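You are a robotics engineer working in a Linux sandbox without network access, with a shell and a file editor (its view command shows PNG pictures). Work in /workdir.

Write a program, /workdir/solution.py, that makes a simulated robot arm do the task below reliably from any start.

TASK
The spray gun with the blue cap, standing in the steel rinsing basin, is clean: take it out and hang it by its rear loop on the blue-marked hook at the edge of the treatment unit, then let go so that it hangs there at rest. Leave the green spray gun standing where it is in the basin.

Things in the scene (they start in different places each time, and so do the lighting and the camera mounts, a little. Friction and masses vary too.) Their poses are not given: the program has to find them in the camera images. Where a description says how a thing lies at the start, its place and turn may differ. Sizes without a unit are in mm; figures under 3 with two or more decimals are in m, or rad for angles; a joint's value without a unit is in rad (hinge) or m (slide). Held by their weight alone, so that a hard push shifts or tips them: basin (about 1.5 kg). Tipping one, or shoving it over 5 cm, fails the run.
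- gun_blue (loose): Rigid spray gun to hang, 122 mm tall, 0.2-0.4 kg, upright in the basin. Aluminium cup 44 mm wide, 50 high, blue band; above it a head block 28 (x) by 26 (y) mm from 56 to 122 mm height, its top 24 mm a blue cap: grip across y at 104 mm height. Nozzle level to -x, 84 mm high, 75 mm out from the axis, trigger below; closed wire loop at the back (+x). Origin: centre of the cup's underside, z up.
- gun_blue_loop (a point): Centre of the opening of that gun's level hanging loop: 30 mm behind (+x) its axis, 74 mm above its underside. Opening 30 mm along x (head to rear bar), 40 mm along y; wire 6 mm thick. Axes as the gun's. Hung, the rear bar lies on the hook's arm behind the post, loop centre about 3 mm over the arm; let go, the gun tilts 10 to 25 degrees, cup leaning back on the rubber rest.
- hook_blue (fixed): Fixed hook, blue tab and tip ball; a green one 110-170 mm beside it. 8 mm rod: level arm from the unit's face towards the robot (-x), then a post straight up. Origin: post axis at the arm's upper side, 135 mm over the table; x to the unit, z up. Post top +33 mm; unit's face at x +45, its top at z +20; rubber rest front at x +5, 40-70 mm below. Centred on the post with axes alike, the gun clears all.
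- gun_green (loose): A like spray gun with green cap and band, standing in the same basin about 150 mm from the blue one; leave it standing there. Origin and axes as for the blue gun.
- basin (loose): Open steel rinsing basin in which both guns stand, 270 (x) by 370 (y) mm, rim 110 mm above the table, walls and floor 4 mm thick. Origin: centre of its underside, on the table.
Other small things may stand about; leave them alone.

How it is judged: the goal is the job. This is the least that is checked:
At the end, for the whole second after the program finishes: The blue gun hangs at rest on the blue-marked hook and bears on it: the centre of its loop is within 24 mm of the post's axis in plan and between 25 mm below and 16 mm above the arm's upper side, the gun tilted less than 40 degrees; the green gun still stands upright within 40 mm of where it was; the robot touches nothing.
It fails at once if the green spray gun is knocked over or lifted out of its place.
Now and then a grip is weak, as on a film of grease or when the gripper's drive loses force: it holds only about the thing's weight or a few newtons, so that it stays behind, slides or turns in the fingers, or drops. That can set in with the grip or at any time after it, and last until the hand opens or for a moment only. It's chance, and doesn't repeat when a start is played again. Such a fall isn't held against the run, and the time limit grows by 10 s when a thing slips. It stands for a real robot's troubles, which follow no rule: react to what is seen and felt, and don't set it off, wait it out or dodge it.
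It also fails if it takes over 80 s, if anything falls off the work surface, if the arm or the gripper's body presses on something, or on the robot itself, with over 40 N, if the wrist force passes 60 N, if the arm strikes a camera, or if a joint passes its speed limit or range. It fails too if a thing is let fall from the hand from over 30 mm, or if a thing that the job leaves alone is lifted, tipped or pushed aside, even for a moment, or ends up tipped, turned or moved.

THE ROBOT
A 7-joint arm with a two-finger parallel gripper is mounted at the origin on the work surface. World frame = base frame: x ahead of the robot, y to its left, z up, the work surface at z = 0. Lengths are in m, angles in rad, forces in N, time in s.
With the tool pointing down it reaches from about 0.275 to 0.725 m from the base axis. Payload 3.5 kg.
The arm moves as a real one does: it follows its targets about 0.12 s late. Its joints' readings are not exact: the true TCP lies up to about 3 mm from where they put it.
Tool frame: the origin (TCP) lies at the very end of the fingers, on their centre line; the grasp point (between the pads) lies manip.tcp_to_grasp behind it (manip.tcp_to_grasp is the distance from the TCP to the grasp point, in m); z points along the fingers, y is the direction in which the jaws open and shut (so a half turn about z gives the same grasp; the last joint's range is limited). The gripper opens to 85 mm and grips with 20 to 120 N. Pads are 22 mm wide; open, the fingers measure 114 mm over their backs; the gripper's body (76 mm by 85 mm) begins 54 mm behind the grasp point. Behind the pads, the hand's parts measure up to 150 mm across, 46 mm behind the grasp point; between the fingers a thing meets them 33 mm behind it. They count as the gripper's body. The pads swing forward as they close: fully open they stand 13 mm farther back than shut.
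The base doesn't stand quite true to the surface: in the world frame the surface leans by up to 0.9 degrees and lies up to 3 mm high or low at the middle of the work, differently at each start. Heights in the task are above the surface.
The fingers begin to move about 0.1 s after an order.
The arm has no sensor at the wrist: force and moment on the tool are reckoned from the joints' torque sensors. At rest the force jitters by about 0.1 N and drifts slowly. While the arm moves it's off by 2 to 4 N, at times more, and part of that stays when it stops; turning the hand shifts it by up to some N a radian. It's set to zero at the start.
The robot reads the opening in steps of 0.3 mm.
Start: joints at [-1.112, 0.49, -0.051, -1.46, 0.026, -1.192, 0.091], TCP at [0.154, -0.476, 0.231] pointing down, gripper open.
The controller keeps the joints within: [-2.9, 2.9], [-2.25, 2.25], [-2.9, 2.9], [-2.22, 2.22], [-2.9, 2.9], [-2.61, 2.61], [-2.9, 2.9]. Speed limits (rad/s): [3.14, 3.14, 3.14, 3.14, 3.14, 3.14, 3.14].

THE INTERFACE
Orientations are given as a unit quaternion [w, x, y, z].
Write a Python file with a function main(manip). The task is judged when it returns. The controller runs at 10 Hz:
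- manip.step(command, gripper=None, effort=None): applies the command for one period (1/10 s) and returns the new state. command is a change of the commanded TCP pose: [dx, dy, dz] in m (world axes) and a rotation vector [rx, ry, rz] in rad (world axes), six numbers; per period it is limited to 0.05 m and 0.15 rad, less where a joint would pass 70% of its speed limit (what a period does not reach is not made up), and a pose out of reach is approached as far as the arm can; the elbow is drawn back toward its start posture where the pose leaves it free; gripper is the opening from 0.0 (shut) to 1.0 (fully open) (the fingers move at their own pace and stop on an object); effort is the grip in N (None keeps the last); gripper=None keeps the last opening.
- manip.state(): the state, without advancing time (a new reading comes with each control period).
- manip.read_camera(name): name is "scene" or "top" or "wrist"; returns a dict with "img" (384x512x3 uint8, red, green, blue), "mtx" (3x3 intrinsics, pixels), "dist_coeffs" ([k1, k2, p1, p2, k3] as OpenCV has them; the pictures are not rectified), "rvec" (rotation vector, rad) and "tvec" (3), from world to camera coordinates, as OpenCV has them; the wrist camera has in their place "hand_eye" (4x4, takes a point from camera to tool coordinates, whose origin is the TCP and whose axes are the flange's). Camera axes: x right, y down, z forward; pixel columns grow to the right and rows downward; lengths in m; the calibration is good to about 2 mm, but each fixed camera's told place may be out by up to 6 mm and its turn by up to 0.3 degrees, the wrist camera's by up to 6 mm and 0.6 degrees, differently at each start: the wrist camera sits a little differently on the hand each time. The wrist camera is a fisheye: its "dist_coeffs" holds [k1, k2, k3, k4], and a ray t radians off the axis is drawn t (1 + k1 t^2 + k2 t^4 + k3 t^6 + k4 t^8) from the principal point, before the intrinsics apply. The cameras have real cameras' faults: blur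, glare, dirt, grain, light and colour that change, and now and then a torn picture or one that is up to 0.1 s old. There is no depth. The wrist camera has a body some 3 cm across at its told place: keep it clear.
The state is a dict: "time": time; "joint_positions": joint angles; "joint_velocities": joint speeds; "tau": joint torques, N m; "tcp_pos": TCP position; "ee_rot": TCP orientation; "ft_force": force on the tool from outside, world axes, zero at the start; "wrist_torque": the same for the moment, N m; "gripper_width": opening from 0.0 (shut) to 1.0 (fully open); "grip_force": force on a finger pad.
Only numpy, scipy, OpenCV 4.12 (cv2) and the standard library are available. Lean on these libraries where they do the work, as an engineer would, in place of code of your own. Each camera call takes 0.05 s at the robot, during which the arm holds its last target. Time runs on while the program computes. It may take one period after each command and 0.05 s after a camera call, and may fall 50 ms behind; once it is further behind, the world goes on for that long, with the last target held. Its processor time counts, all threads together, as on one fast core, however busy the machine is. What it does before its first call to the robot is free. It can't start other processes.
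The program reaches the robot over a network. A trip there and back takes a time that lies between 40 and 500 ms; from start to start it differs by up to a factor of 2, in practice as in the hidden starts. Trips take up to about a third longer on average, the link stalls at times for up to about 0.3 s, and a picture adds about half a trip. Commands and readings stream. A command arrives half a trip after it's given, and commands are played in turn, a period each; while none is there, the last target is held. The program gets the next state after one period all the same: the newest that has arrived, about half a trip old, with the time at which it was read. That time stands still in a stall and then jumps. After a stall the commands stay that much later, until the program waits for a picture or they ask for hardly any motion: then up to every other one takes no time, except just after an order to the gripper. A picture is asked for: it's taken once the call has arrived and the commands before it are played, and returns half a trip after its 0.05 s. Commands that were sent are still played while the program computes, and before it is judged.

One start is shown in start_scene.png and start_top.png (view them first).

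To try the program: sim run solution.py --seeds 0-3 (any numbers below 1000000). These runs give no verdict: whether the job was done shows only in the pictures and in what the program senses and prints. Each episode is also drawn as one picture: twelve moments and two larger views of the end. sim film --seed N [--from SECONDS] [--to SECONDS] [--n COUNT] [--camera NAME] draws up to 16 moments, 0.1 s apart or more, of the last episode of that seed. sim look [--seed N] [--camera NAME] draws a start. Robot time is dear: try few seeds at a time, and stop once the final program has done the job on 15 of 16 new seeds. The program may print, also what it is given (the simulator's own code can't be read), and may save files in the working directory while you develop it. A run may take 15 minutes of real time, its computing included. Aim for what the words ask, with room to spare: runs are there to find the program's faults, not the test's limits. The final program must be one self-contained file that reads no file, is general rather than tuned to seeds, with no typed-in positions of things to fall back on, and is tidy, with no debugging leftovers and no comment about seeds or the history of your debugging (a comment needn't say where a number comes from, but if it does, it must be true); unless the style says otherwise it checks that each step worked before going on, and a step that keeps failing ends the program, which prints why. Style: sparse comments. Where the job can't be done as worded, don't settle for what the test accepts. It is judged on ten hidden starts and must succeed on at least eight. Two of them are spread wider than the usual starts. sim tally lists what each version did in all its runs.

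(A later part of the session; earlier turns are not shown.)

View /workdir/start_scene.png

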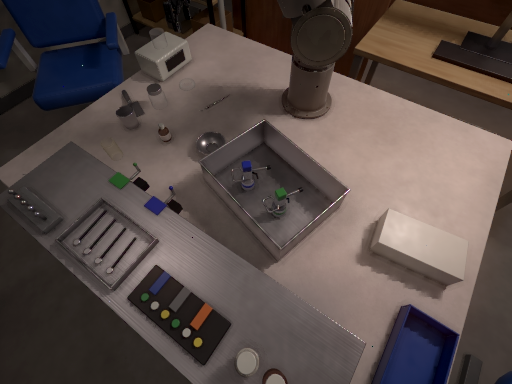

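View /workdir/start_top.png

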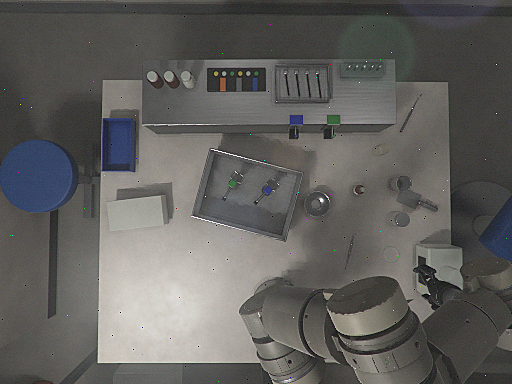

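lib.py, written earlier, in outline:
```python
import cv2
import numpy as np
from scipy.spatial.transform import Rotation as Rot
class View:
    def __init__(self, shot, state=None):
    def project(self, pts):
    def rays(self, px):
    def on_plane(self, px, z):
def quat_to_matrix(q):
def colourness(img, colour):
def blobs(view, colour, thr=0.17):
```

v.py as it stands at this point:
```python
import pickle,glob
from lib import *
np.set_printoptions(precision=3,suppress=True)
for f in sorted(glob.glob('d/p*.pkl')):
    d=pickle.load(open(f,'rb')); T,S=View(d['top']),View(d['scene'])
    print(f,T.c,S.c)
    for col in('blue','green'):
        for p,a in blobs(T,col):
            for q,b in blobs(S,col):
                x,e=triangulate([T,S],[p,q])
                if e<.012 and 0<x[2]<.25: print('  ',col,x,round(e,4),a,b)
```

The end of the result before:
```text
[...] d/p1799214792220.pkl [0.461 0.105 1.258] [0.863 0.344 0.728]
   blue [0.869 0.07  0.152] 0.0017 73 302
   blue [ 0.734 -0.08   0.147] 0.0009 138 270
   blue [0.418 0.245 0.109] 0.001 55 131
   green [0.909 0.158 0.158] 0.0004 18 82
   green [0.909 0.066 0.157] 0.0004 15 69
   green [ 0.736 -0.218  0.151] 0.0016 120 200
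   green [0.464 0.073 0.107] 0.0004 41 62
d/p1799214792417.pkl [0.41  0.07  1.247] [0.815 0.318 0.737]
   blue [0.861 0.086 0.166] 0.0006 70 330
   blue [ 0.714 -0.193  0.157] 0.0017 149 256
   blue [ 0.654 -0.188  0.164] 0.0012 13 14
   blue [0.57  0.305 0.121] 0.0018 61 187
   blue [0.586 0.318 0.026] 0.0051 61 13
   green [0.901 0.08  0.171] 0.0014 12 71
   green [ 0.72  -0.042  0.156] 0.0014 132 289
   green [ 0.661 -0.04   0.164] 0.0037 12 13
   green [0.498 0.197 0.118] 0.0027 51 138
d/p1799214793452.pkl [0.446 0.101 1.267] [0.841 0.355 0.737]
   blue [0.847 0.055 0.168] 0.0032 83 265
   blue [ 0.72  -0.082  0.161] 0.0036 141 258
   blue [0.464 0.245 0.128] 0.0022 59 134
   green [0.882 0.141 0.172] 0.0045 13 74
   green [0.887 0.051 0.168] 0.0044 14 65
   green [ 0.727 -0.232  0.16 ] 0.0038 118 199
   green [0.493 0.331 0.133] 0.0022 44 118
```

```bash
cd /workdir; cat >> lib.py <<'E'

def down(yaw, pitch=0.0):
    return (Rot.from_euler("z", yaw) * Rot.from_euler("y", pitch) * Rot.from_euler("x", np.pi)).as_matrix()

class Arm:
    def __init__(s, m):
        s.m=m; s.s=m.state(); s.p=np.array(s.s['tcp_pos']); s.R=quat_to_matrix(s.s['ee_rot']); s.log=[]
        s.yaw=np.arctan2(s.R[1,0],s.R[0,0])
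    def step(s,p,R,**k):
        s.s=s.m.step(np.r_[p-s.p,Rot.from_matrix(R@s.R.T).as_rotvec()],**k); s.p,s.R=np.array(p),R
        s.log.append((s.p,s.R,s.s))
    def move(s,p,yaw,v=.25,w=1.0):
        p0,y0=s.p,s.yaw; p=np.array(p)
        n=int(np.ceil(15*max(np.linalg.norm(p-p0)/v,abs(yaw-y0)/w)))+2
        for i in range(1,n+1):
            u=i/n; u=u*u*(3-2*u)
            s.step(p0+(p-p0)*u,down(y0+(yaw-y0)*u))
        s.yaw=yaw
    def wait(s,n,**k):
        for _ in range(n): s.step(s.p,s.R,**k)
def coarse(T,S):
    out={}
    for col in('blue','green'):
        out[col]=[]
        for p,a in blobs(T,col):
            for q,b in blobs(S,col):
                x,e=triangulate([T,S],[p,q])
                if e<.012 and 0.09<x[2]<.18 and a>30: out[col].append((x,a))
    cap=min(out['blue'],key=lambda t:t[0][2])[0]
    tab=max(out['blue'],key=lambda t:t[1])[0]
    return cap,tab
E
cat > ex.py <<'E'
def main(m):
    import pickle,time
    np.set_printoptions(precision=4,suppress=True,linewidth=200)
    a=Arm(m); t,s=m.read_camera('top'),m.read_camera('scene')
    cap,tab=coarse(View(t),View(s)); shots=[]
    def shot():
        a.wait(4); c=m.read_camera('wrist'); s0=m.state(); a.wait(1); shots.append((c,a.s))
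        print(round(a.s['time'],2),a.p,a.s['tcp_pos']-a.p,s0['tcp_pos']-a.p,Rot.from_matrix(quat_to_matrix(a.s['ee_rot'])@a.R.T).as_rotvec(),a.s['joint_positions'],a.s['ft_force'])
    a.move([.3,-.42,.28],-.9)
    a.move([tab[0]-.13,tab[1],.25],0);shot()
    a.move([tab[0]-.09,tab[1],.20],0);shot()
    a.move([tab[0]-.15,tab[1]+.04,.17],0);shot()
    a.move([tab[0]-.15,tab[1]+.04,.22],0)
    a.move([cap[0]-.04,cap[1],.2],0.4);shot()
    a.move([cap[0],cap[1],.15],0.4);shot()
    az=np.arctan2(cap[1],cap[0])
    for y in (1.5,2.7,3.0,3.3):
        a.move([cap[0],cap[1],.15],az+y);shot()
    pickle.dump(dict(top=t,scene=s,shots=shots,log=a.log,cap=cap,tab=tab),open(f'd/e{int(time.time()*1000)}.pkl','wb'))
E
cat lib.py ex.py > run.py; sim run run.py --seeds 2; cat > v.py <<'E'
import pickle,glob
from lib import *
d=pickle.load(open(sorted(glob.glob('d/e*.pkl'))[-1],'rb'))
ims=[c['img'][:,:,::-1] for c,s in d['shots']]
cv2.imwrite('m.png',np.vstack([np.hstack(ims[i:i+3]) for i in (0,3,6)]))
E
python3 v.py
```

View /workdir/m.png

```text
seed 2: ran (26.81 s)
  peaks (forces smoothed over 0.04 s; joint_speed as a share of its limit): {'wrist_N': 1.57, 'joint_speed': 0.32}
  printed:
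    5.11 [ 0.5727 -0.2442  0.25  ] [ 0.     -0.0032  0.0023] [ 0.     -0.0034  0.0023] [-0.0013 -0.0067 -0.001 ] [-0.4697  0.6723  0.3077 -1.0408 -0.191  -1.4471 -0.2024] [2.2538 0.9477 1.9327]
    6.62 [ 0.6127 -0.2442  0.2   ] [ 0.0002 -0.0033  0.0024] [ 0.0003 -0.0034  0.0028] [-0.0015 -0.0072 -0.0011] [-0.4292  0.8075  0.3001 -0.9352 -0.2178 -1.4178 -0.1852] [-0.171   0.5814  0.0472]
    8.32 [ 0.5527 -0.2042  0.17  ] [-0.0002 -0.0031  0.0023] [-0.0005 -0.0031  0.0023] [-0.001  -0.0065 -0.0011] [-0.3407  0.684   0.1362 -1.2825 -0.0925 -1.1745 -0.1986] [ 0.0184 -0.254  -0.6607]
    13.45 [0.4372 0.3476 0.2   ] [ 0.     -0.0032  0.0022] [ 0.0001 -0.0033  0.0022] [ 0.0015 -0.0067 -0.0011] [ 0.6991  0.584   0.1177 -1.3709 -0.074  -1.185   0.426 ] [-1.1043 -1.4403  0.117 ]
    15.03 [0.4772 0.3476 0.15  ] [ 0.0001 -0.0031  0.0023] [ 0.0002 -0.0032  0.0024] [ 0.0017 -0.007  -0.0009] [ 0.6621  0.7091  0.1073 -1.3052 -0.0812 -1.1251  0.3792] [ 0.0245  1.4431 -0.1501]
    18.73 [0.4772 0.3476 0.15  ] [ 0.0001 -0.0032  0.0022] [ 0.0001 -0.0031  0.0022] [ 0.0062  0.0025 -0.0012] [ 0.5607  0.6685  0.265  -1.3685 -0.174  -1.1252 -1.2826] [-1.6417  0.8269  1.0571]
    21.95 [0.4772 0.3476 0.15  ] [-0.     -0.0031  0.0022] [ 0.0001 -0.0031  0.0022] [-0.0001  0.0069 -0.0009] [ 0.5501  0.6693  0.2858 -1.367  -0.1886 -1.1374 -2.4712] [-1.218  -0.6572 -0.9071]
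    23.58 [0.4772 0.3476 0.15  ] [ 0.0001 -0.0032  0.0022] [ 0.0001 -0.0032  0.0022] [-0.0022  0.0065 -0.0013] [ 0.5422  0.6666  0.2995 -1.3724 -0.1989 -1.1385 -2.7625] [-1.8588 -1.4564  0.9097]
    25.21 [0.4772 0.3476 0.15  ] [ 0.0002 -0.0032  0.0026] [ 0.0003 -0.0033  0.0026] [-0.0039  0.0048 -0.0011] [ 0.309   0.6065  0.6501 -1.5299 -0.3875 -1.1435 -2.8913] [-0.1469 -2.8909  0.415 ]
seed 2 drawn, picture: /workdir/pics/film_9_2.png
1 run
```

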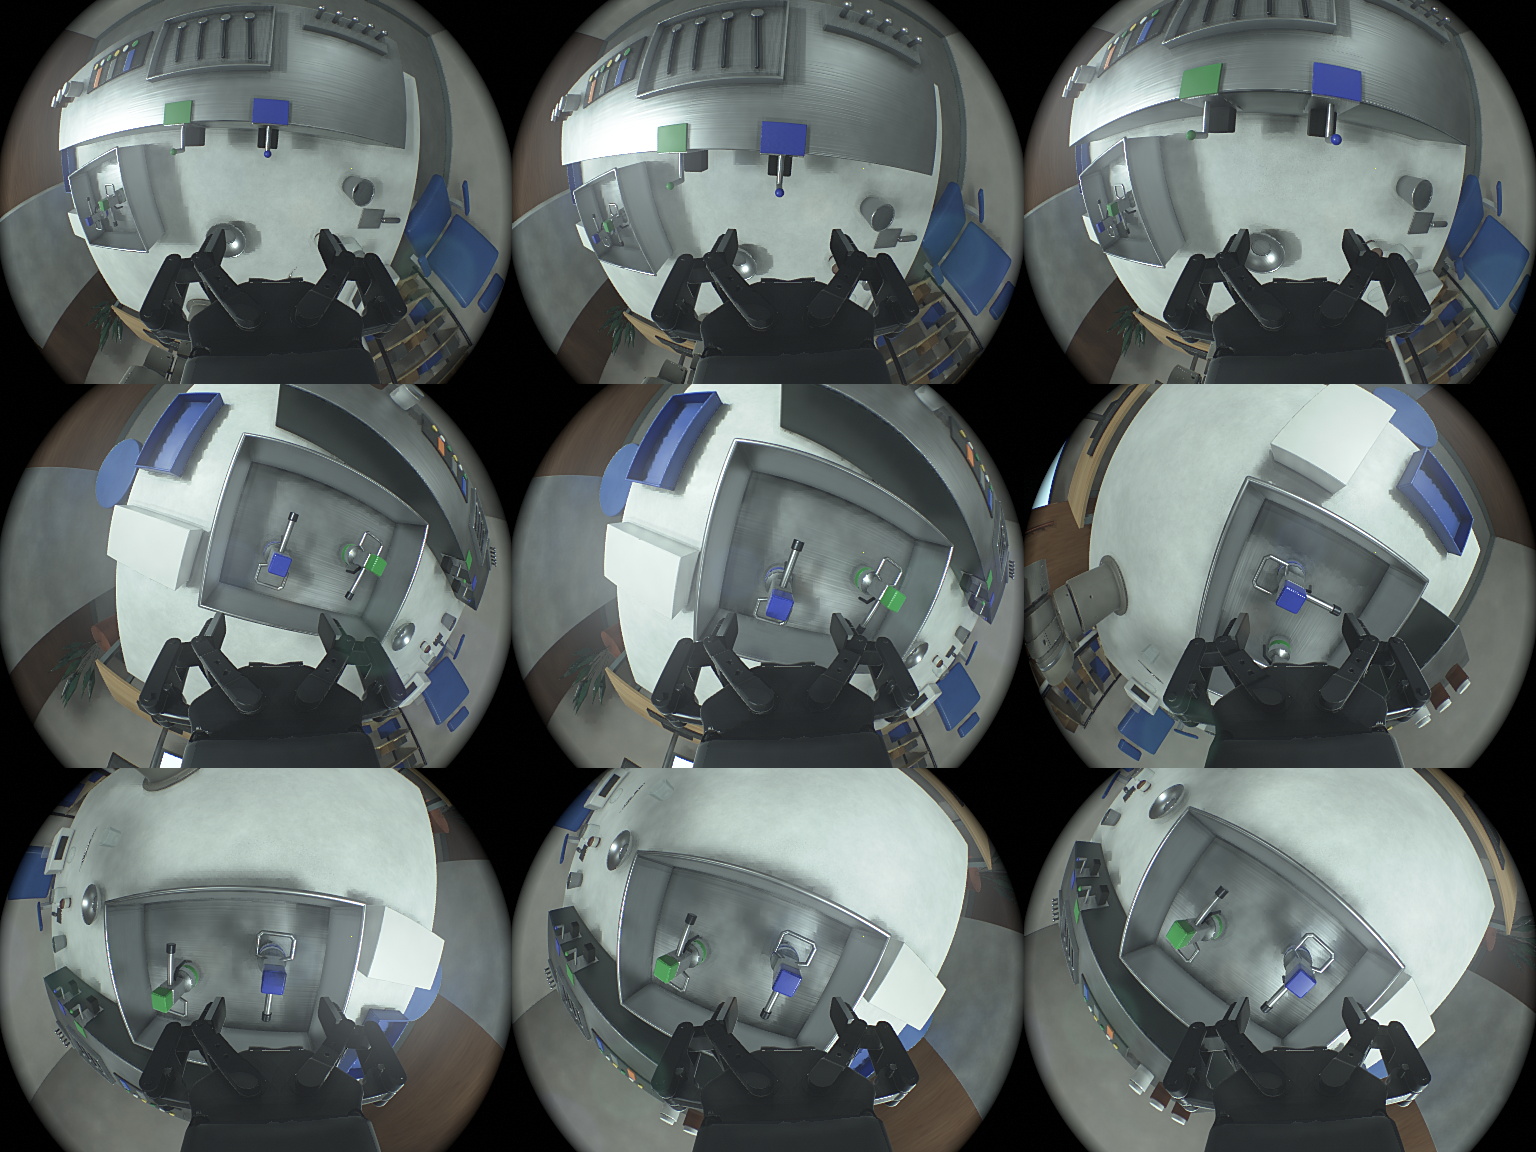

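```bash
cd /workdir; cat > v.py <<'E'
import pickle,glob
from lib import *
d=pickle.load(open(sorted(glob.glob('d/e*.pkl'))[-1],'rb'))
V=[View(c,s) for c,s in d['shots']]
def crop(v,p,h=60):
    u=v.project(p)[0]; return cv2.resize(cv2.getRectSubPix(v.img[:,:,::-1].copy(),(2*h,2*h),(float(u[0]),float(u[1]))),(480,480),interpolation=cv2.INTER_CUBIC)
ims=[crop(V[i],d['tab']-[.04,0,0]) for i in (0,1,2)]+[crop(V[i],d['cap']-[0,0,.02]) for i in (3,4,5,6,7)]
ims.append(cv2.resize(V[6].img[190:350,180:340,::-1],(480,480),interpolation=cv2.INTER_CUBIC))
cv2.imwrite('m.png',np.vstack([np.hstack(ims[i:i+3]) for i in (0,3,6)]))
for p,R,s in d['log'][:40]: print(round(s['time'],2),np.round(p,4),np.round(s['tcp_pos'],4),np.round(s['ft_force'],1))
E
python3 v.py
```

View /workdir/m.png

```text
0.83 [ 0.1572 -0.4713  0.23  ] [ 0.1543 -0.4724  0.2291] [ 0.1 -0.3 -0.1]
0.91 [ 0.1651 -0.4685  0.2328] [ 0.1543 -0.4724  0.2291] [ 0.1 -0.2 -0.1]
1.02 [ 0.1771 -0.4642  0.237 ] [ 0.1543 -0.4724  0.2291] [ 0.2 -0.3 -0. ]
1.12 [ 0.1921 -0.4588  0.2422] [ 0.1559 -0.473   0.2301] [-1.2 -1.3  0.2]
1.22 [ 0.2091 -0.4527  0.2482] [ 0.1601 -0.4725  0.2328] [-1.6 -1.   0.5]
1.32 [ 0.2272 -0.4462  0.2545] [ 0.1681 -0.4686  0.2358] [-2.3 -0.9  0.3]
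1.41 [ 0.2452 -0.4397  0.2608] [ 0.1813 -0.4645  0.2401] [-0.3 -0.6 -0.8]
1.46 [ 0.2622 -0.4336  0.2668] [ 0.1891 -0.4625  0.2428] [ 1.4 -1.2 -0.7]
1.62 [ 0.2772 -0.4282  0.272 ] [ 0.2131 -0.454   0.2517] [-1.6 -1.5 -1.2]
1.73 [ 0.2892 -0.4239  0.2762] [ 0.2295 -0.4487  0.2573] [-2.  -1.3 -2. ]
1.82 [ 0.2971 -0.421   0.279 ] [ 0.2444 -0.443   0.2628] [-1.6 -1.7 -2.2]
1.93 [ 0.3  -0.42  0.28] [ 0.262  -0.437   0.2688] [-0.4 -0.3 -0.4]
1.98 [ 0.3016 -0.4189  0.2798] [ 0.2699 -0.4342  0.2715] [-0.1 -0.2 -1.1]
2.11 [ 0.3064 -0.4159  0.2793] [ 0.2871 -0.428   0.2779] [-0.9 -1.4 -1.5]
2.21 [ 0.3138 -0.4111  0.2785] [ 0.2956 -0.4251  0.2816] [-1.  -0.8  0. ]
2.32 [ 0.3238 -0.4047  0.2774] [ 0.2995 -0.4237  0.283 ] [-2.2 -0.5  0.7]
2.38 [ 0.3359 -0.3969  0.2761] [ 0.3006 -0.4229  0.2826] [-2.1 -1.1  0.9]
2.48 [ 0.3498 -0.3879  0.2745] [ 0.3032 -0.4208  0.2819] [-1.9 -1.3 -0.7]
2.61 [ 0.3653 -0.3779  0.2728] [ 0.3118 -0.4154  0.2813] [-1.9 -1.1 -0.5]
2.71 [ 0.382  -0.3672  0.271 ] [ 0.3224 -0.4096  0.2806] [-1.  -2.   1.4]
2.83 [ 0.3996 -0.3558  0.269 ] [ 0.3363 -0.4004  0.2789] [-1.4 -1.   0.5]
2.92 [ 0.4178 -0.3441  0.267 ] [ 0.3488 -0.3919  0.2771] [-0.5 -0.6 -1.2]
3.02 [ 0.4364 -0.3321  0.265 ] [ 0.3645 -0.3804  0.2742] [-0.7 -2.  -1.1]
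3.12 [ 0.4549 -0.3202  0.263 ] [ 0.3814 -0.37    0.2725] [-0.9 -1.5 -0.6]
3.23 [ 0.4731 -0.3084  0.261 ] [ 0.3998 -0.3594  0.271 ] [-0.2 -1.3  0.5]
3.33 [ 0.4908 -0.297   0.259 ] [ 0.4179 -0.3476  0.2691] [ 0.2 -1.3  1.1]
3.42 [ 0.5074 -0.2863  0.2572] [ 0.4363 -0.3357  0.267 ] [ 0.6 -1.6 -0.1]
3.53 [ 0.5229 -0.2763  0.2555] [ 0.4562 -0.3228  0.2648] [-0.3 -2.2  0.8]
3.59 [ 0.5368 -0.2673  0.2539] [ 0.4668 -0.3159  0.2637] [ 0.7 -1.6  2.1]
3.69 [ 0.5489 -0.2595  0.2526] [ 0.4846 -0.3044  0.2617] [-0.4 -1.2  0.6]
3.8 [ 0.5589 -0.2531  0.2515] [ 0.503  -0.2926  0.2596] [-1.3  0.   2. ]
3.88 [ 0.5664 -0.2483  0.2507] [ 0.5162 -0.284   0.2581] [-0.8  0.   1.1]
4.0 [ 0.5711 -0.2453  0.2502] [ 0.533  -0.2731  0.2563] [ 0.1 -0.1  0.4]
4.1 [ 0.5727 -0.2442  0.25  ] [ 0.5455 -0.265   0.2549] [ 1.  -1.   0.7]
4.22 [ 0.5727 -0.2442  0.25  ] [ 0.5583 -0.2568  0.2534] [-1.2  0.2  1.6]
4.33 [ 0.5727 -0.2442  0.25  ] [ 0.5657 -0.2519  0.2526] [ 1.  -0.2  0.6]
4.4 [ 0.5727 -0.2442  0.25  ] [ 0.5695 -0.2495  0.2523] [2.2 0.3 1.7]
4.52 [ 0.5727 -0.2442  0.25  ] [ 0.5727 -0.2472  0.252 ] [1.3 1.2 1.9]
5.11 [ 0.5727 -0.2442  0.25  ] [ 0.5728 -0.2474  0.2523] [2.3 0.9 1.9]
5.18 [ 0.5757 -0.2442  0.2463] [ 0.5727 -0.2474  0.2523] [2.2 1.  1.9]
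```

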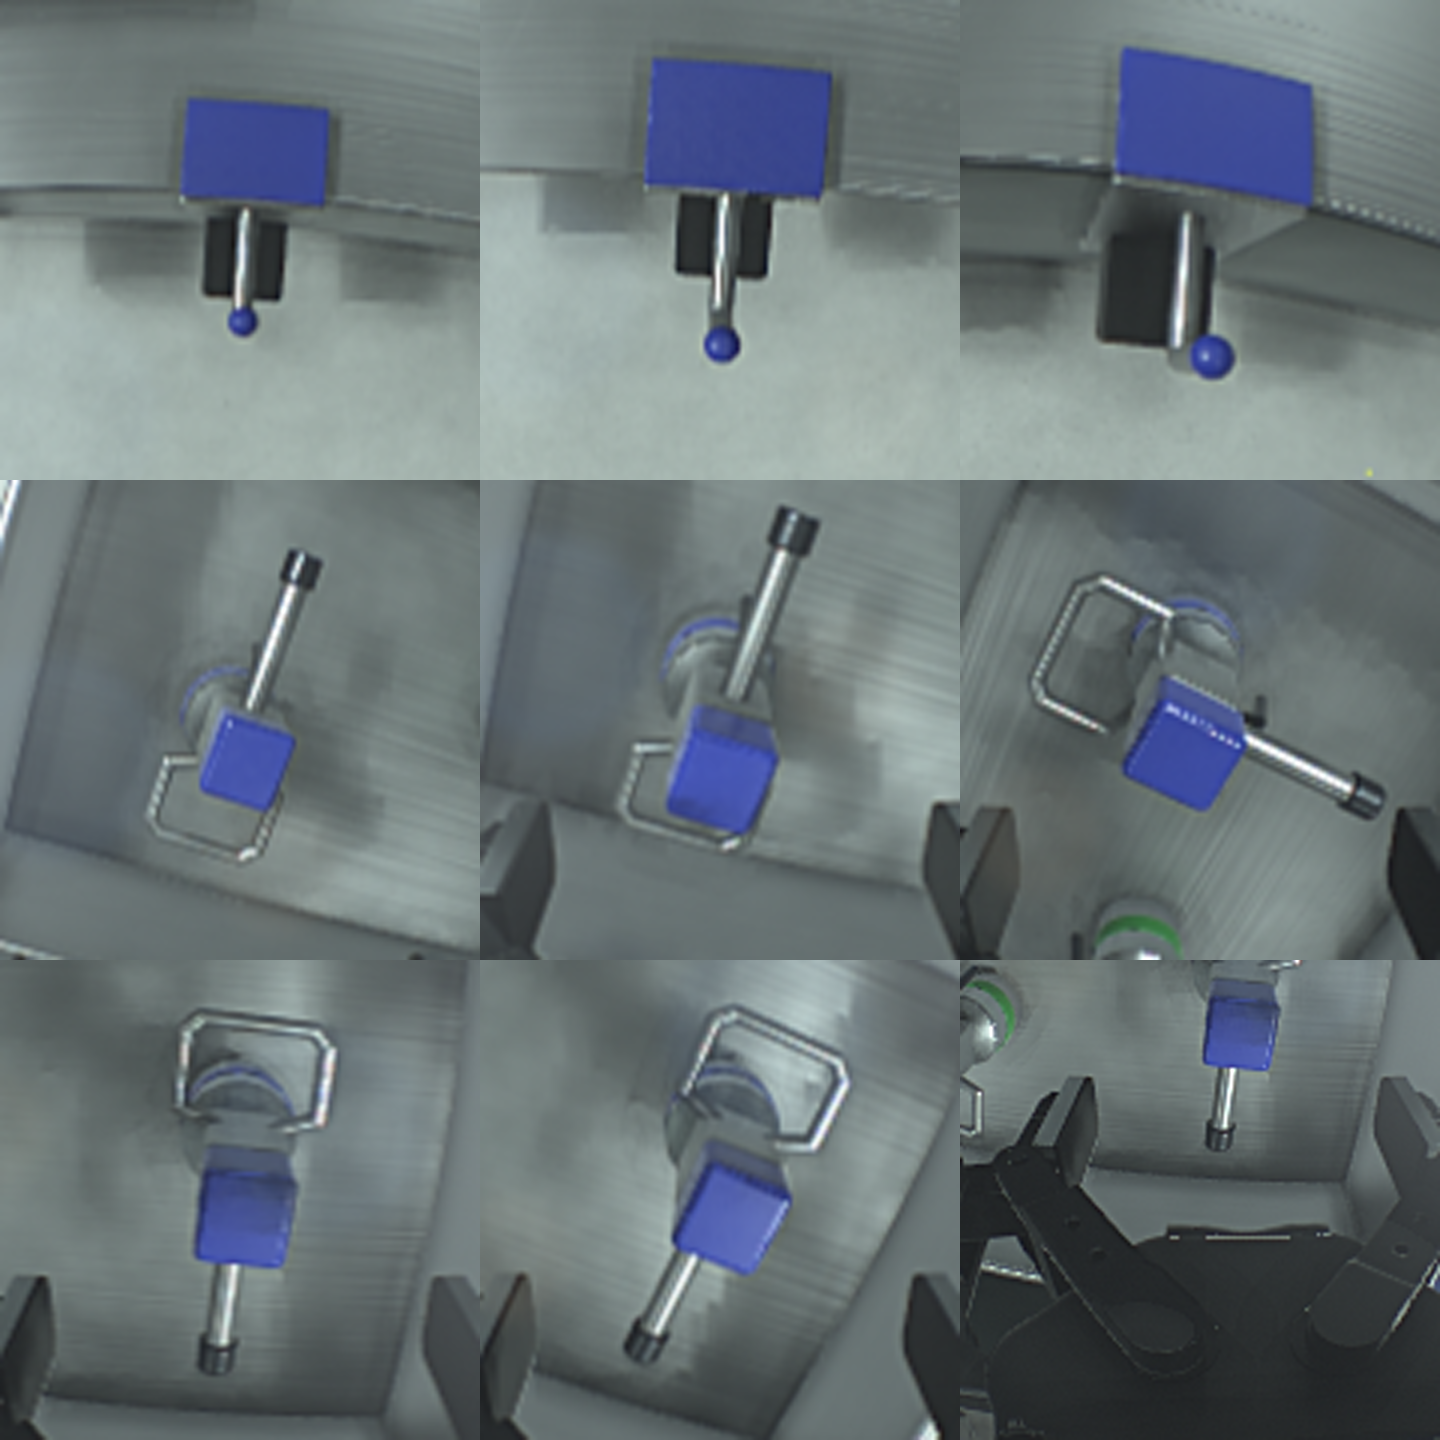

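```bash
cd /workdir; cat > vision.py <<'E'
"""Take the blue spray gun out of the basin and hang it on the blue hook."""
from itertools import product

import cv2
import numpy as np
from scipy.ndimage import map_coordinates
from scipy.optimize import least_squares
from scipy.spatial.transform import Rotation as Rot

cv2.setNumThreads(1)

# Gun, in its own frame.
GUN_TOP = 0.122
CAP_CENTRE = np.array([0.0, 0.0, 0.110])
CAP_ROUNDING = 0.002
CAP = CAP_CENTRE + np.array(list(product((-1, 1), repeat=3))) * (np.array([0.014, 0.013, 0.012]) - CAP_ROUNDING)
LOOP = np.array([0.030, 0.0, 0.074])
REAR_BAR = np.array([0.048, 0.0, 0.074])
NOZZLE_TIP = np.array([-0.069, 0.0, 0.084])
LOOP_WIRES = [((0.048, -0.017, 0.074), (0.048, 0.017, 0.074)),
              ((0.020, -0.023, 0.074), (0.042, -0.023, 0.074)),
              ((0.020, 0.023, 0.074), (0.042, 0.023, 0.074))]
NOZZLE_WIRES = [((-0.025, 0.0, 0.084), (-0.048, 0.0, 0.084)), ((-0.050, 0.0, 0.084), (-0.072, 0.0, 0.084))]
BASIN_FLOOR = 0.004

# Hook, in its own frame.
HOOK_HEIGHT = 0.135
BALL_RADIUS = 0.005
BALL = np.array([0.0, 0.0, 0.028])
TAB = np.array([0.062, 0.0, 0.020])

UP = np.array([0.0, 0.0, 1.0])


class Failure(Exception):
    pass


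def unit(v):
    return v / np.linalg.norm(v, axis=-1, keepdims=True)


def wrap(angle):
    return (angle + np.pi) % (2 * np.pi) - np.pi


def about_z(yaw):
    return Rot.from_euler("z", yaw).as_matrix()


def tool_rotation(state):
    return Rot.from_quat(np.roll(state["ee_rot"], -1)).as_matrix()


class View:
    """A picture with the pose of its camera."""

    def __init__(self, shot, state=None):
        self.img = shot["img"]
        self.K = np.array(shot["mtx"], float)
        self.D = np.array(shot["dist_coeffs"], float).ravel()
        self.lens = cv2.fisheye if "hand_eye" in shot else cv2
        if "hand_eye" in shot:
            self.hand_eye = np.array(shot["hand_eye"], float)
            self.tool_R, self.tool_p = tool_rotation(state), np.array(state["tcp_pos"])
            self.mount(np.zeros(6))
        else:
            self.R = cv2.Rodrigues(np.array(shot["rvec"], float))[0].T
            self.c = -self.R @ np.ravel(shot["tvec"])
        smooth = cv2.medianBlur(self.img, 3).astype(np.float32)
        grey = np.median(smooth[60:270:4, 128:384:4].reshape(-1, 3), axis=0) + 1
        self.rgb = cv2.GaussianBlur(smooth, (0, 0), 0.6) * (grey.mean() / grey)
        self.tensor = None

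    def mount(self, error):
        """Place the wrist camera, given the shift and turn of its mount."""
        self.R = self.tool_R @ cv2.Rodrigues(error[3:])[0] @ self.hand_eye[:3, :3]
        self.c = self.tool_p + self.tool_R @ (self.hand_eye[:3, 3] + error[:3])

    def project(self, points):
        local = (np.reshape(points, (-1, 3)) - self.c) @ self.R
        flat = (local[:, :2] / np.maximum(local[:, 2:], 1e-3))[None]
        if self.lens is cv2.fisheye:
            px = cv2.fisheye.distortPoints(flat, self.K, self.D)
        else:
            px = cv2.projectPoints(local, np.zeros(3), np.zeros(3), self.K, self.D)[0]
        return px.reshape(np.shape(points)[:-1] + (2,))

    def local_rays(self, px):
        flat = self.lens.undistortPoints(np.array(px, float).reshape(-1, 1, 2), self.K, self.D).reshape(-1, 2)
        return unit(np.c_[flat, np.ones(len(flat))])

    def ray(self, px):
        return self.R @ self.local_rays(px)[0]

    def chroma(self, colour):
        r, g, b = self.rgb.transpose(2, 0, 1)
        own, other = (b, g) if colour == "blue" else (g, b)
        return (own - np.maximum(r, other)) / (own + 20)

    def blobs(self, colour, level=0.17):
        """Centre and area of each patch of the colour."""
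        mask = (self.chroma(colour) > level).astype(np.uint8)
        _, _, stats, centres = cv2.connectedComponentsWithStats(mask)
        return [(c, area) for c, area in zip(centres[1:], stats[1:, cv2.CC_STAT_AREA]) if area >= 12]

    def outline(self, point, size, slack):
        """Planes through the camera that touch the blue patch, `size` across, within `slack` of `point`."""
        zoom = 4
        scale = self.K[0, 0] / np.linalg.norm(point - self.c)
        half = int((size + slack) * scale) + 4
        centre = np.round(self.project(point))
        crop = cv2.getRectSubPix(self.chroma("blue"), (2 * half + 1,) * 2, tuple(centre))
        crop = cv2.resize(crop, None, fx=zoom, fy=zoom, interpolation=cv2.INTER_CUBIC)
        width = size * scale * zoom
        kernel = cv2.getStructuringElement(cv2.MORPH_ELLIPSE, (int(width / 10) * 2 + 1,) * 2)

        def nearest(level):
            mask = cv2.morphologyEx((crop > level).astype(np.uint8), cv2.MORPH_OPEN, kernel)
            hulls = [cv2.convexHull(c) for c in cv2.findContours(mask, cv2.RETR_EXTERNAL, cv2.CHAIN_APPROX_SIMPLE)[0]]
            found = [(np.linalg.norm(np.array(cv2.minEnclosingCircle(h)[0]) - len(crop) / 2), i)
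                     for i, h in enumerate(hulls) if 0.3 < cv2.contourArea(h) / width ** 2 < 3]
            return hulls[min(found)[1]] if found and min(found)[0] < slack * scale * zoom else None

        hull = nearest(0.15)
        if hull is not None:
            inside = cv2.fillConvexPoly(np.zeros(crop.shape, np.uint8), hull, 1) > 0
            hull = nearest(0.45 * np.percentile(crop[inside], 70))
        if hull is None:
            return None
        rays = self.local_rays((hull[:, 0] + 0.5) / zoom - 0.5 - half + centre)
        axis = unit(rays.mean(axis=0))
        u = unit(np.cross(axis, [0, 1, 0]))
        turn = np.linspace(0, 2 * np.pi, 24, endpoint=False)[:, None]
        outward = np.cos(turn) * u + np.sin(turn) * np.cross(axis, u)
        reach = ((rays / (rays @ axis)[:, None]) @ outward.T).max(axis=0)
        return unit(outward - reach[:, None] * axis)

    def gaps(self, planes, corners, rounding):
        """By how many pixels a rounded convex body sticks out past each plane of an outline."""
        local = (corners - self.c) @ self.R
        out = (local @ planes.T).max(axis=-2) + rounding
        return out * self.K[0, 0] / np.linalg.norm(local.mean(axis=-2), axis=-1, keepdims=True)

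    def wire_score(self, ends):
        """Strength of the edges along each wire; ends has shape (..., 2, 3)."""
        if self.tensor is None:
            grey = cv2.GaussianBlur(np.log(self.img.mean(axis=2, dtype=np.float32) + 15), (0, 0), 0.8)
            gx, gy = cv2.Sobel(grey, -1, 1, 0) / 8, cv2.Sobel(grey, -1, 0, 1) / 8
            norm = np.hypot(gx, gy) + 0.05
            self.tensor = [cv2.GaussianBlur(t / norm ** 2, (0, 0), 1.8) for t in (gx * gx - gy * gy, 2 * gx * gy)]
        px = self.project(ends)
        a, along = px[..., :1, :], px[..., 1:, :] - px[..., :1, :]
        samples = a + along * np.linspace(0, 1, 7)[:, None]
        angle = 2 * np.arctan2(along[..., 1], along[..., 0])
        c, s = (map_coordinates(t, [samples[..., 1], samples[..., 0]], order=1) for t in self.tensor)
        return -(c * np.cos(angle) + s * np.sin(angle)).mean(axis=-1)


def triangulate(views, pixels):
    """The point nearest to the rays, and its largest distance from one."""
    across = [np.eye(3) - np.outer(d, d) for d in (v.ray(p) for v, p in zip(views, pixels))]
    point = np.linalg.solve(sum(across), sum(a @ v.c for a, v in zip(across, views)))
    return point, max(np.linalg.norm(a @ (point - v.c)) for a, v in zip(across, views))


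def gun_yaw(views, origin):
    """Yaw of an upright gun from its loop and nozzle, and that yaw's lead over any other."""
    yaws = np.radians(np.arange(0, 360, 1.0))
    ends = origin + np.einsum("nij,wej->nwei", about_z(yaws), np.array(LOOP_WIRES + NOZZLE_WIRES))
    score = np.mean([v.wire_score(ends).mean(axis=1) for v in views], axis=0)
    best = score.argmax()
    return wrap(yaws[best]), score[best], score[best] - score[abs(wrap(yaws - yaws[best])) > 0.5].max()
E
cat > v.py <<'E'
import pickle,glob,time
from vision import *
np.set_printoptions(precision=4,suppress=True,linewidth=200)
d=pickle.load(open(sorted(glob.glob('d/e*.pkl'))[-1],'rb'))
t=time.time();V=[View(c,s) for c,s in d['shots']];print(time.time()-t)
ball=d['tab']-TAB+BALL; cap=d['cap']-[0,0,.005]
t=time.time()
ob=[(v,v.outline(ball,.011,.025)) for v in V[:3]]; oc=[(v,v.outline(cap,.03,.03)) for v in V[3:]];print(time.time()-t)
for v in V[3:]: print(gun_yaw([v],cap-CAP_CENTRE))
yaw=gun_yaw(V[3:],cap-CAP_CENTRE)[0]
def res(x,sep=False):
    for v in V: v.mount(x[:6])
    r=[v.gaps(o,x[None,6:9],x[13]) for v,o in ob]+[v.gaps(o,x[9:12]+(CAP-CAP_CENTRE)@about_z(x[12]).T,CAP_ROUNDING+x[14]) for v,o in oc]
    if sep: return r
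    return np.r_[np.concatenate(r)*.5,x[:3]/.004,x[3:6]/.006]
t=time.time();s=least_squares(res,np.r_[np.zeros(6),ball,cap,yaw,.005,0],x_scale=.01,loss='soft_l1');print(time.time()-t)
print(s.x,d['tab'],d['cap']); 
for r in res(s.x,True): print(np.round(r,1))
for v in V[3:]: print(gun_yaw([v],s.x[9:12]-CAP_CENTRE))
ims=[]
for i,v in enumerate(V):
    p=s.x[6:9] if i<3 else s.x[9:12]
    u=np.round(v.project(p)); im=cv2.resize(cv2.getRectSubPix(v.img[:,:,::-1].copy(),(121,121),tuple(u)),None,fx=4,fy=4,interpolation=cv2.INTER_CUBIC)
    if i>=3:
      for w in LOOP_WIRES+NOZZLE_WIRES:
        q=((v.project(p-CAP_CENTRE+np.array(w)@about_z(s.x[12]).T)-u+60.5)*4).astype(int); cv2.line(im,tuple(q[0]),tuple(q[1]),(0,0,255))
    ims.append(im)
cv2.imwrite('m.png',np.vstack([np.hstack(ims[i:i+3]) for i in (3,6)]))
E
python3 v.py
```

View /workdir/m.png

```text
0.04546499252319336
0.09244537353515625
(np.float64(-3.07177948351002), np.float64(0.16601688671914766), np.float64(0.12061714537651115))
(np.float64(-3.0368728984701328), np.float64(0.2111417462226164), np.float64(0.17435897325204155))
(np.float64(-3.0543261909900767), np.float64(0.3149362998411685), np.float64(0.22821096032496357))
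(np.float64(-3.106686068549907), np.float64(0.3061455688375004), np.float64(0.2590160186432291))
(np.float64(-3.106686068549907), np.float64(0.30190433722690374), np.float64(0.23695814073298235))
(np.float64(-3.124139361069849), np.float64(0.30824305225507015), np.float64(0.21839677164165947))
0.07903552055358887
[ 0.0058 -0.0012  0.      0.0026  0.0012 -0.0024  0.6401 -0.2432  0.1594  0.4714  0.346   0.1158 -3.0745  0.0051 -0.0016] [ 0.7027 -0.2442  0.1519] [0.4772 0.3476 0.1271]
[ 0.4  0.2  0.2  0.3  0.3  0.2 -0.1 -0.2 -0.2  0.  -0.   0.   0.3  0.1  0.1  0.4  0.2  0.1  0.2  0.2  0.3  0.3  0.3  0.2]
[ 0.  -0.1 -0.  -0.  -0.2 -0.2  0.1  0.1  0.2  0.3  0.3  0.1  0.2  0.   0.1  0.2  0.1  0.2  0.4  0.  -0.1  0.  -0.  -0.1]
[ 0.1  0.2  0.2  0.  -0.4 -0.6 -0.6 -0.3  0.3  0.1  0.1  0.1 -0.2 -0.3 -0.2 -0.2 -0.5 -0.5 -0.3 -0.4 -0.3 -0.  -0.1 -0. ]
[-0.2 -0.3  0.4  0.8  0.8  0.7  0.3 -0.2 -0.4 -0.7 -0.9 -0.7 -0.6 -0.8 -0.7 -0.3 -0.   0.1  0.1 -0.3 -0.2  0.   0.1 -0.1]
[-0.8 -0.9 -0.9 -0.4 -0.2 -0.  -0.1 -0.6 -0.4 -0.   0.1  0.  -0.2 -0.4 -0.6  0.1 -0.  -0.3 -0.9 -1.4 -0.6 -0.5 -0.6 -0.7]
[-0.7 -0.7 -0.7 -0.5 -0.4 -0.5 -0.8 -1.  -1.3 -0.9 -0.9 -0.8 -0.2 -0.4 -0.5  0.   0.2  0.3  0.1 -0.2 -0.3  0.1 -0.  -0.4]
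[-1.  -0.5  0.7  1.7  2.2  2.3  1.6  1.2  1.3  1.3  0.8 -0.1  0.4 -0.6  0.2  0.7  0.9  0.9  0.6 -0.1  0.5  0.4  0.1 -0.3]
[-0.9 -0.3  0.5  1.5  2.1  2.5  2.4  2.1  1.2  1.   0.1 -0.6  0.1  0.2 -0.3  0.5  0.9  1.2  1.1  0.4 -0.4 -0.1 -0.1 -0.5]
[-0.6  0.2  1.  -1.2 -0.8 -0.5 -0.4 -0.3 -0.4 -0.1 -1.  -1.5 -0.7 -0.3  0.2 -0.1  0.5  1.1  1.3  1.3  0.8  0.3  0.1 -0.3]
(np.float64(-3.0543261909900767), np.float64(0.27769404225539684), np.float64(0.2484967874840627))
(np.float64(-3.0368728984701328), np.float64(0.31445318574848924), np.float64(0.281012103812773))
(np.float64(-3.07177948351002), np.float64(0.3808390581984709), np.float64(0.30147015111152253))
(np.float64(-3.089232776029963), np.float64(0.3290803765242854), np.float64(0.2892122294567707))
(np.float64(-3.07177948351002), np.float64(0.3275441857298273), np.float64(0.2695073348008892))
(np.float64(-3.07177948351002), np.float64(0.3493605865594659), np.float64(0.2756775634390603))
```

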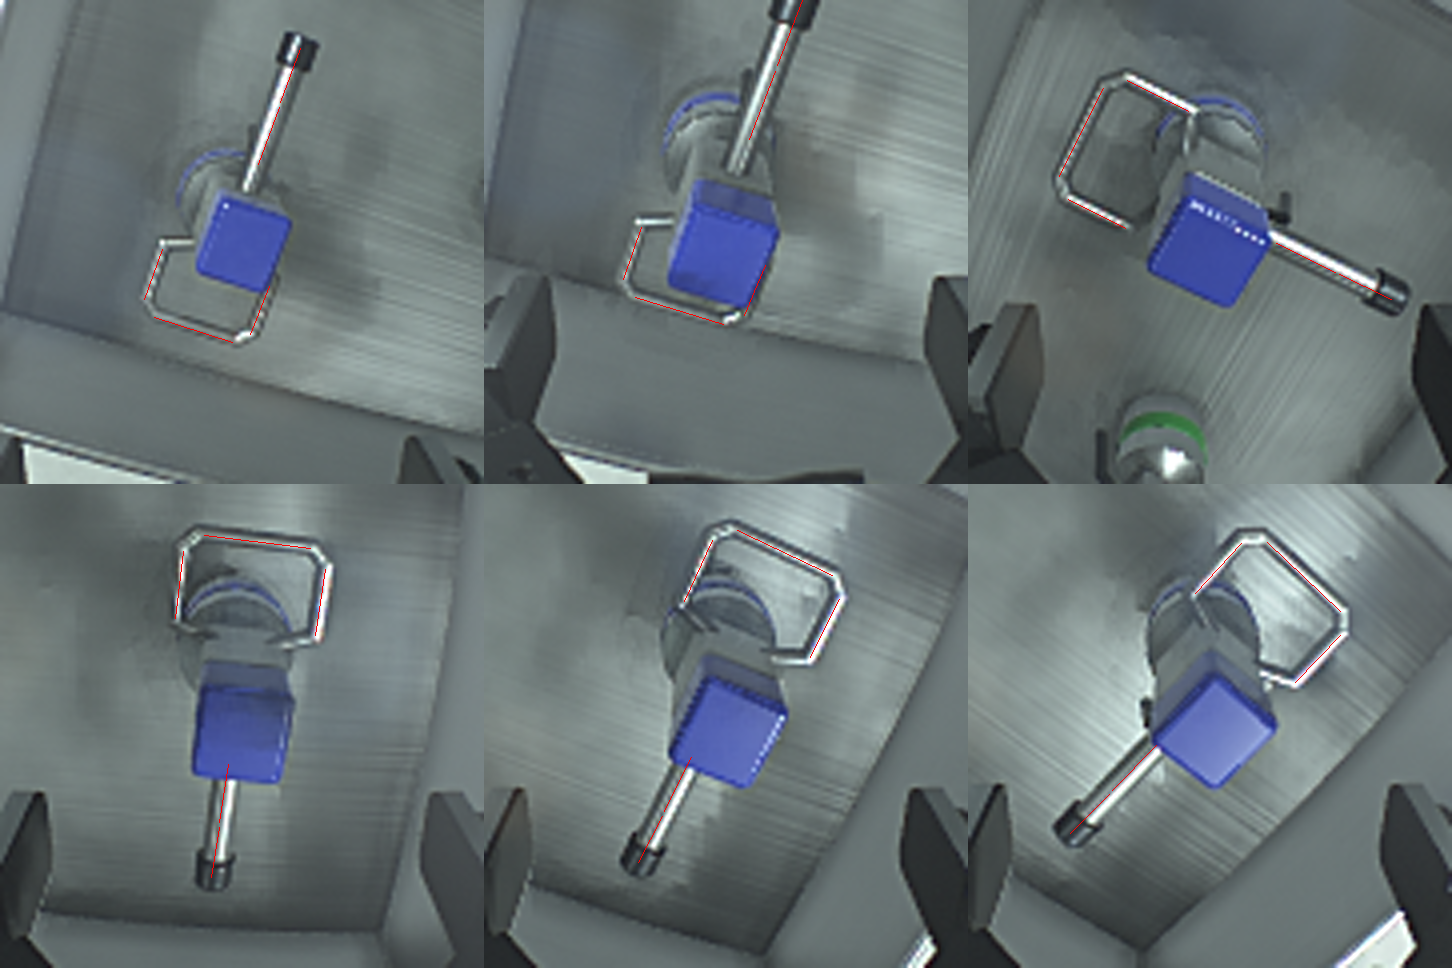

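```bash
cd /workdir; cat >> v.py <<'E'
ims=[]
for i,v in enumerate(V[3:]):
    u=np.round(v.project(s.x[9:12])); c=cv2.resize(cv2.getRectSubPix(v.chroma('blue'),(61,61),tuple(u)),None,fx=6,fy=6,interpolation=cv2.INTER_CUBIC)
    im=cv2.applyColorMap(np.clip(c*400+40,0,255).astype(np.uint8),cv2.COLORMAP_JET)
    P=s.x[9:12]+np.array(list(product((-1,1),repeat=3)))*[.014,.013,.012]@about_z(s.x[12]).T
    cv2.polylines(im,[cv2.convexHull(((v.project(P)-u+30.5)*6).astype(np.int32))],True,(255,255,255)); ims.append(im); print(c.max())
cv2.imwrite('m.png',np.vstack([np.hstack(ims[i:i+3]) for i in (0,3)]))
E
python3 v.py | tail -6
```

View /workdir/m.png

```text
0.47507042
0.49382907
0.4900189
0.46181983
0.46371046
0.4849987
```

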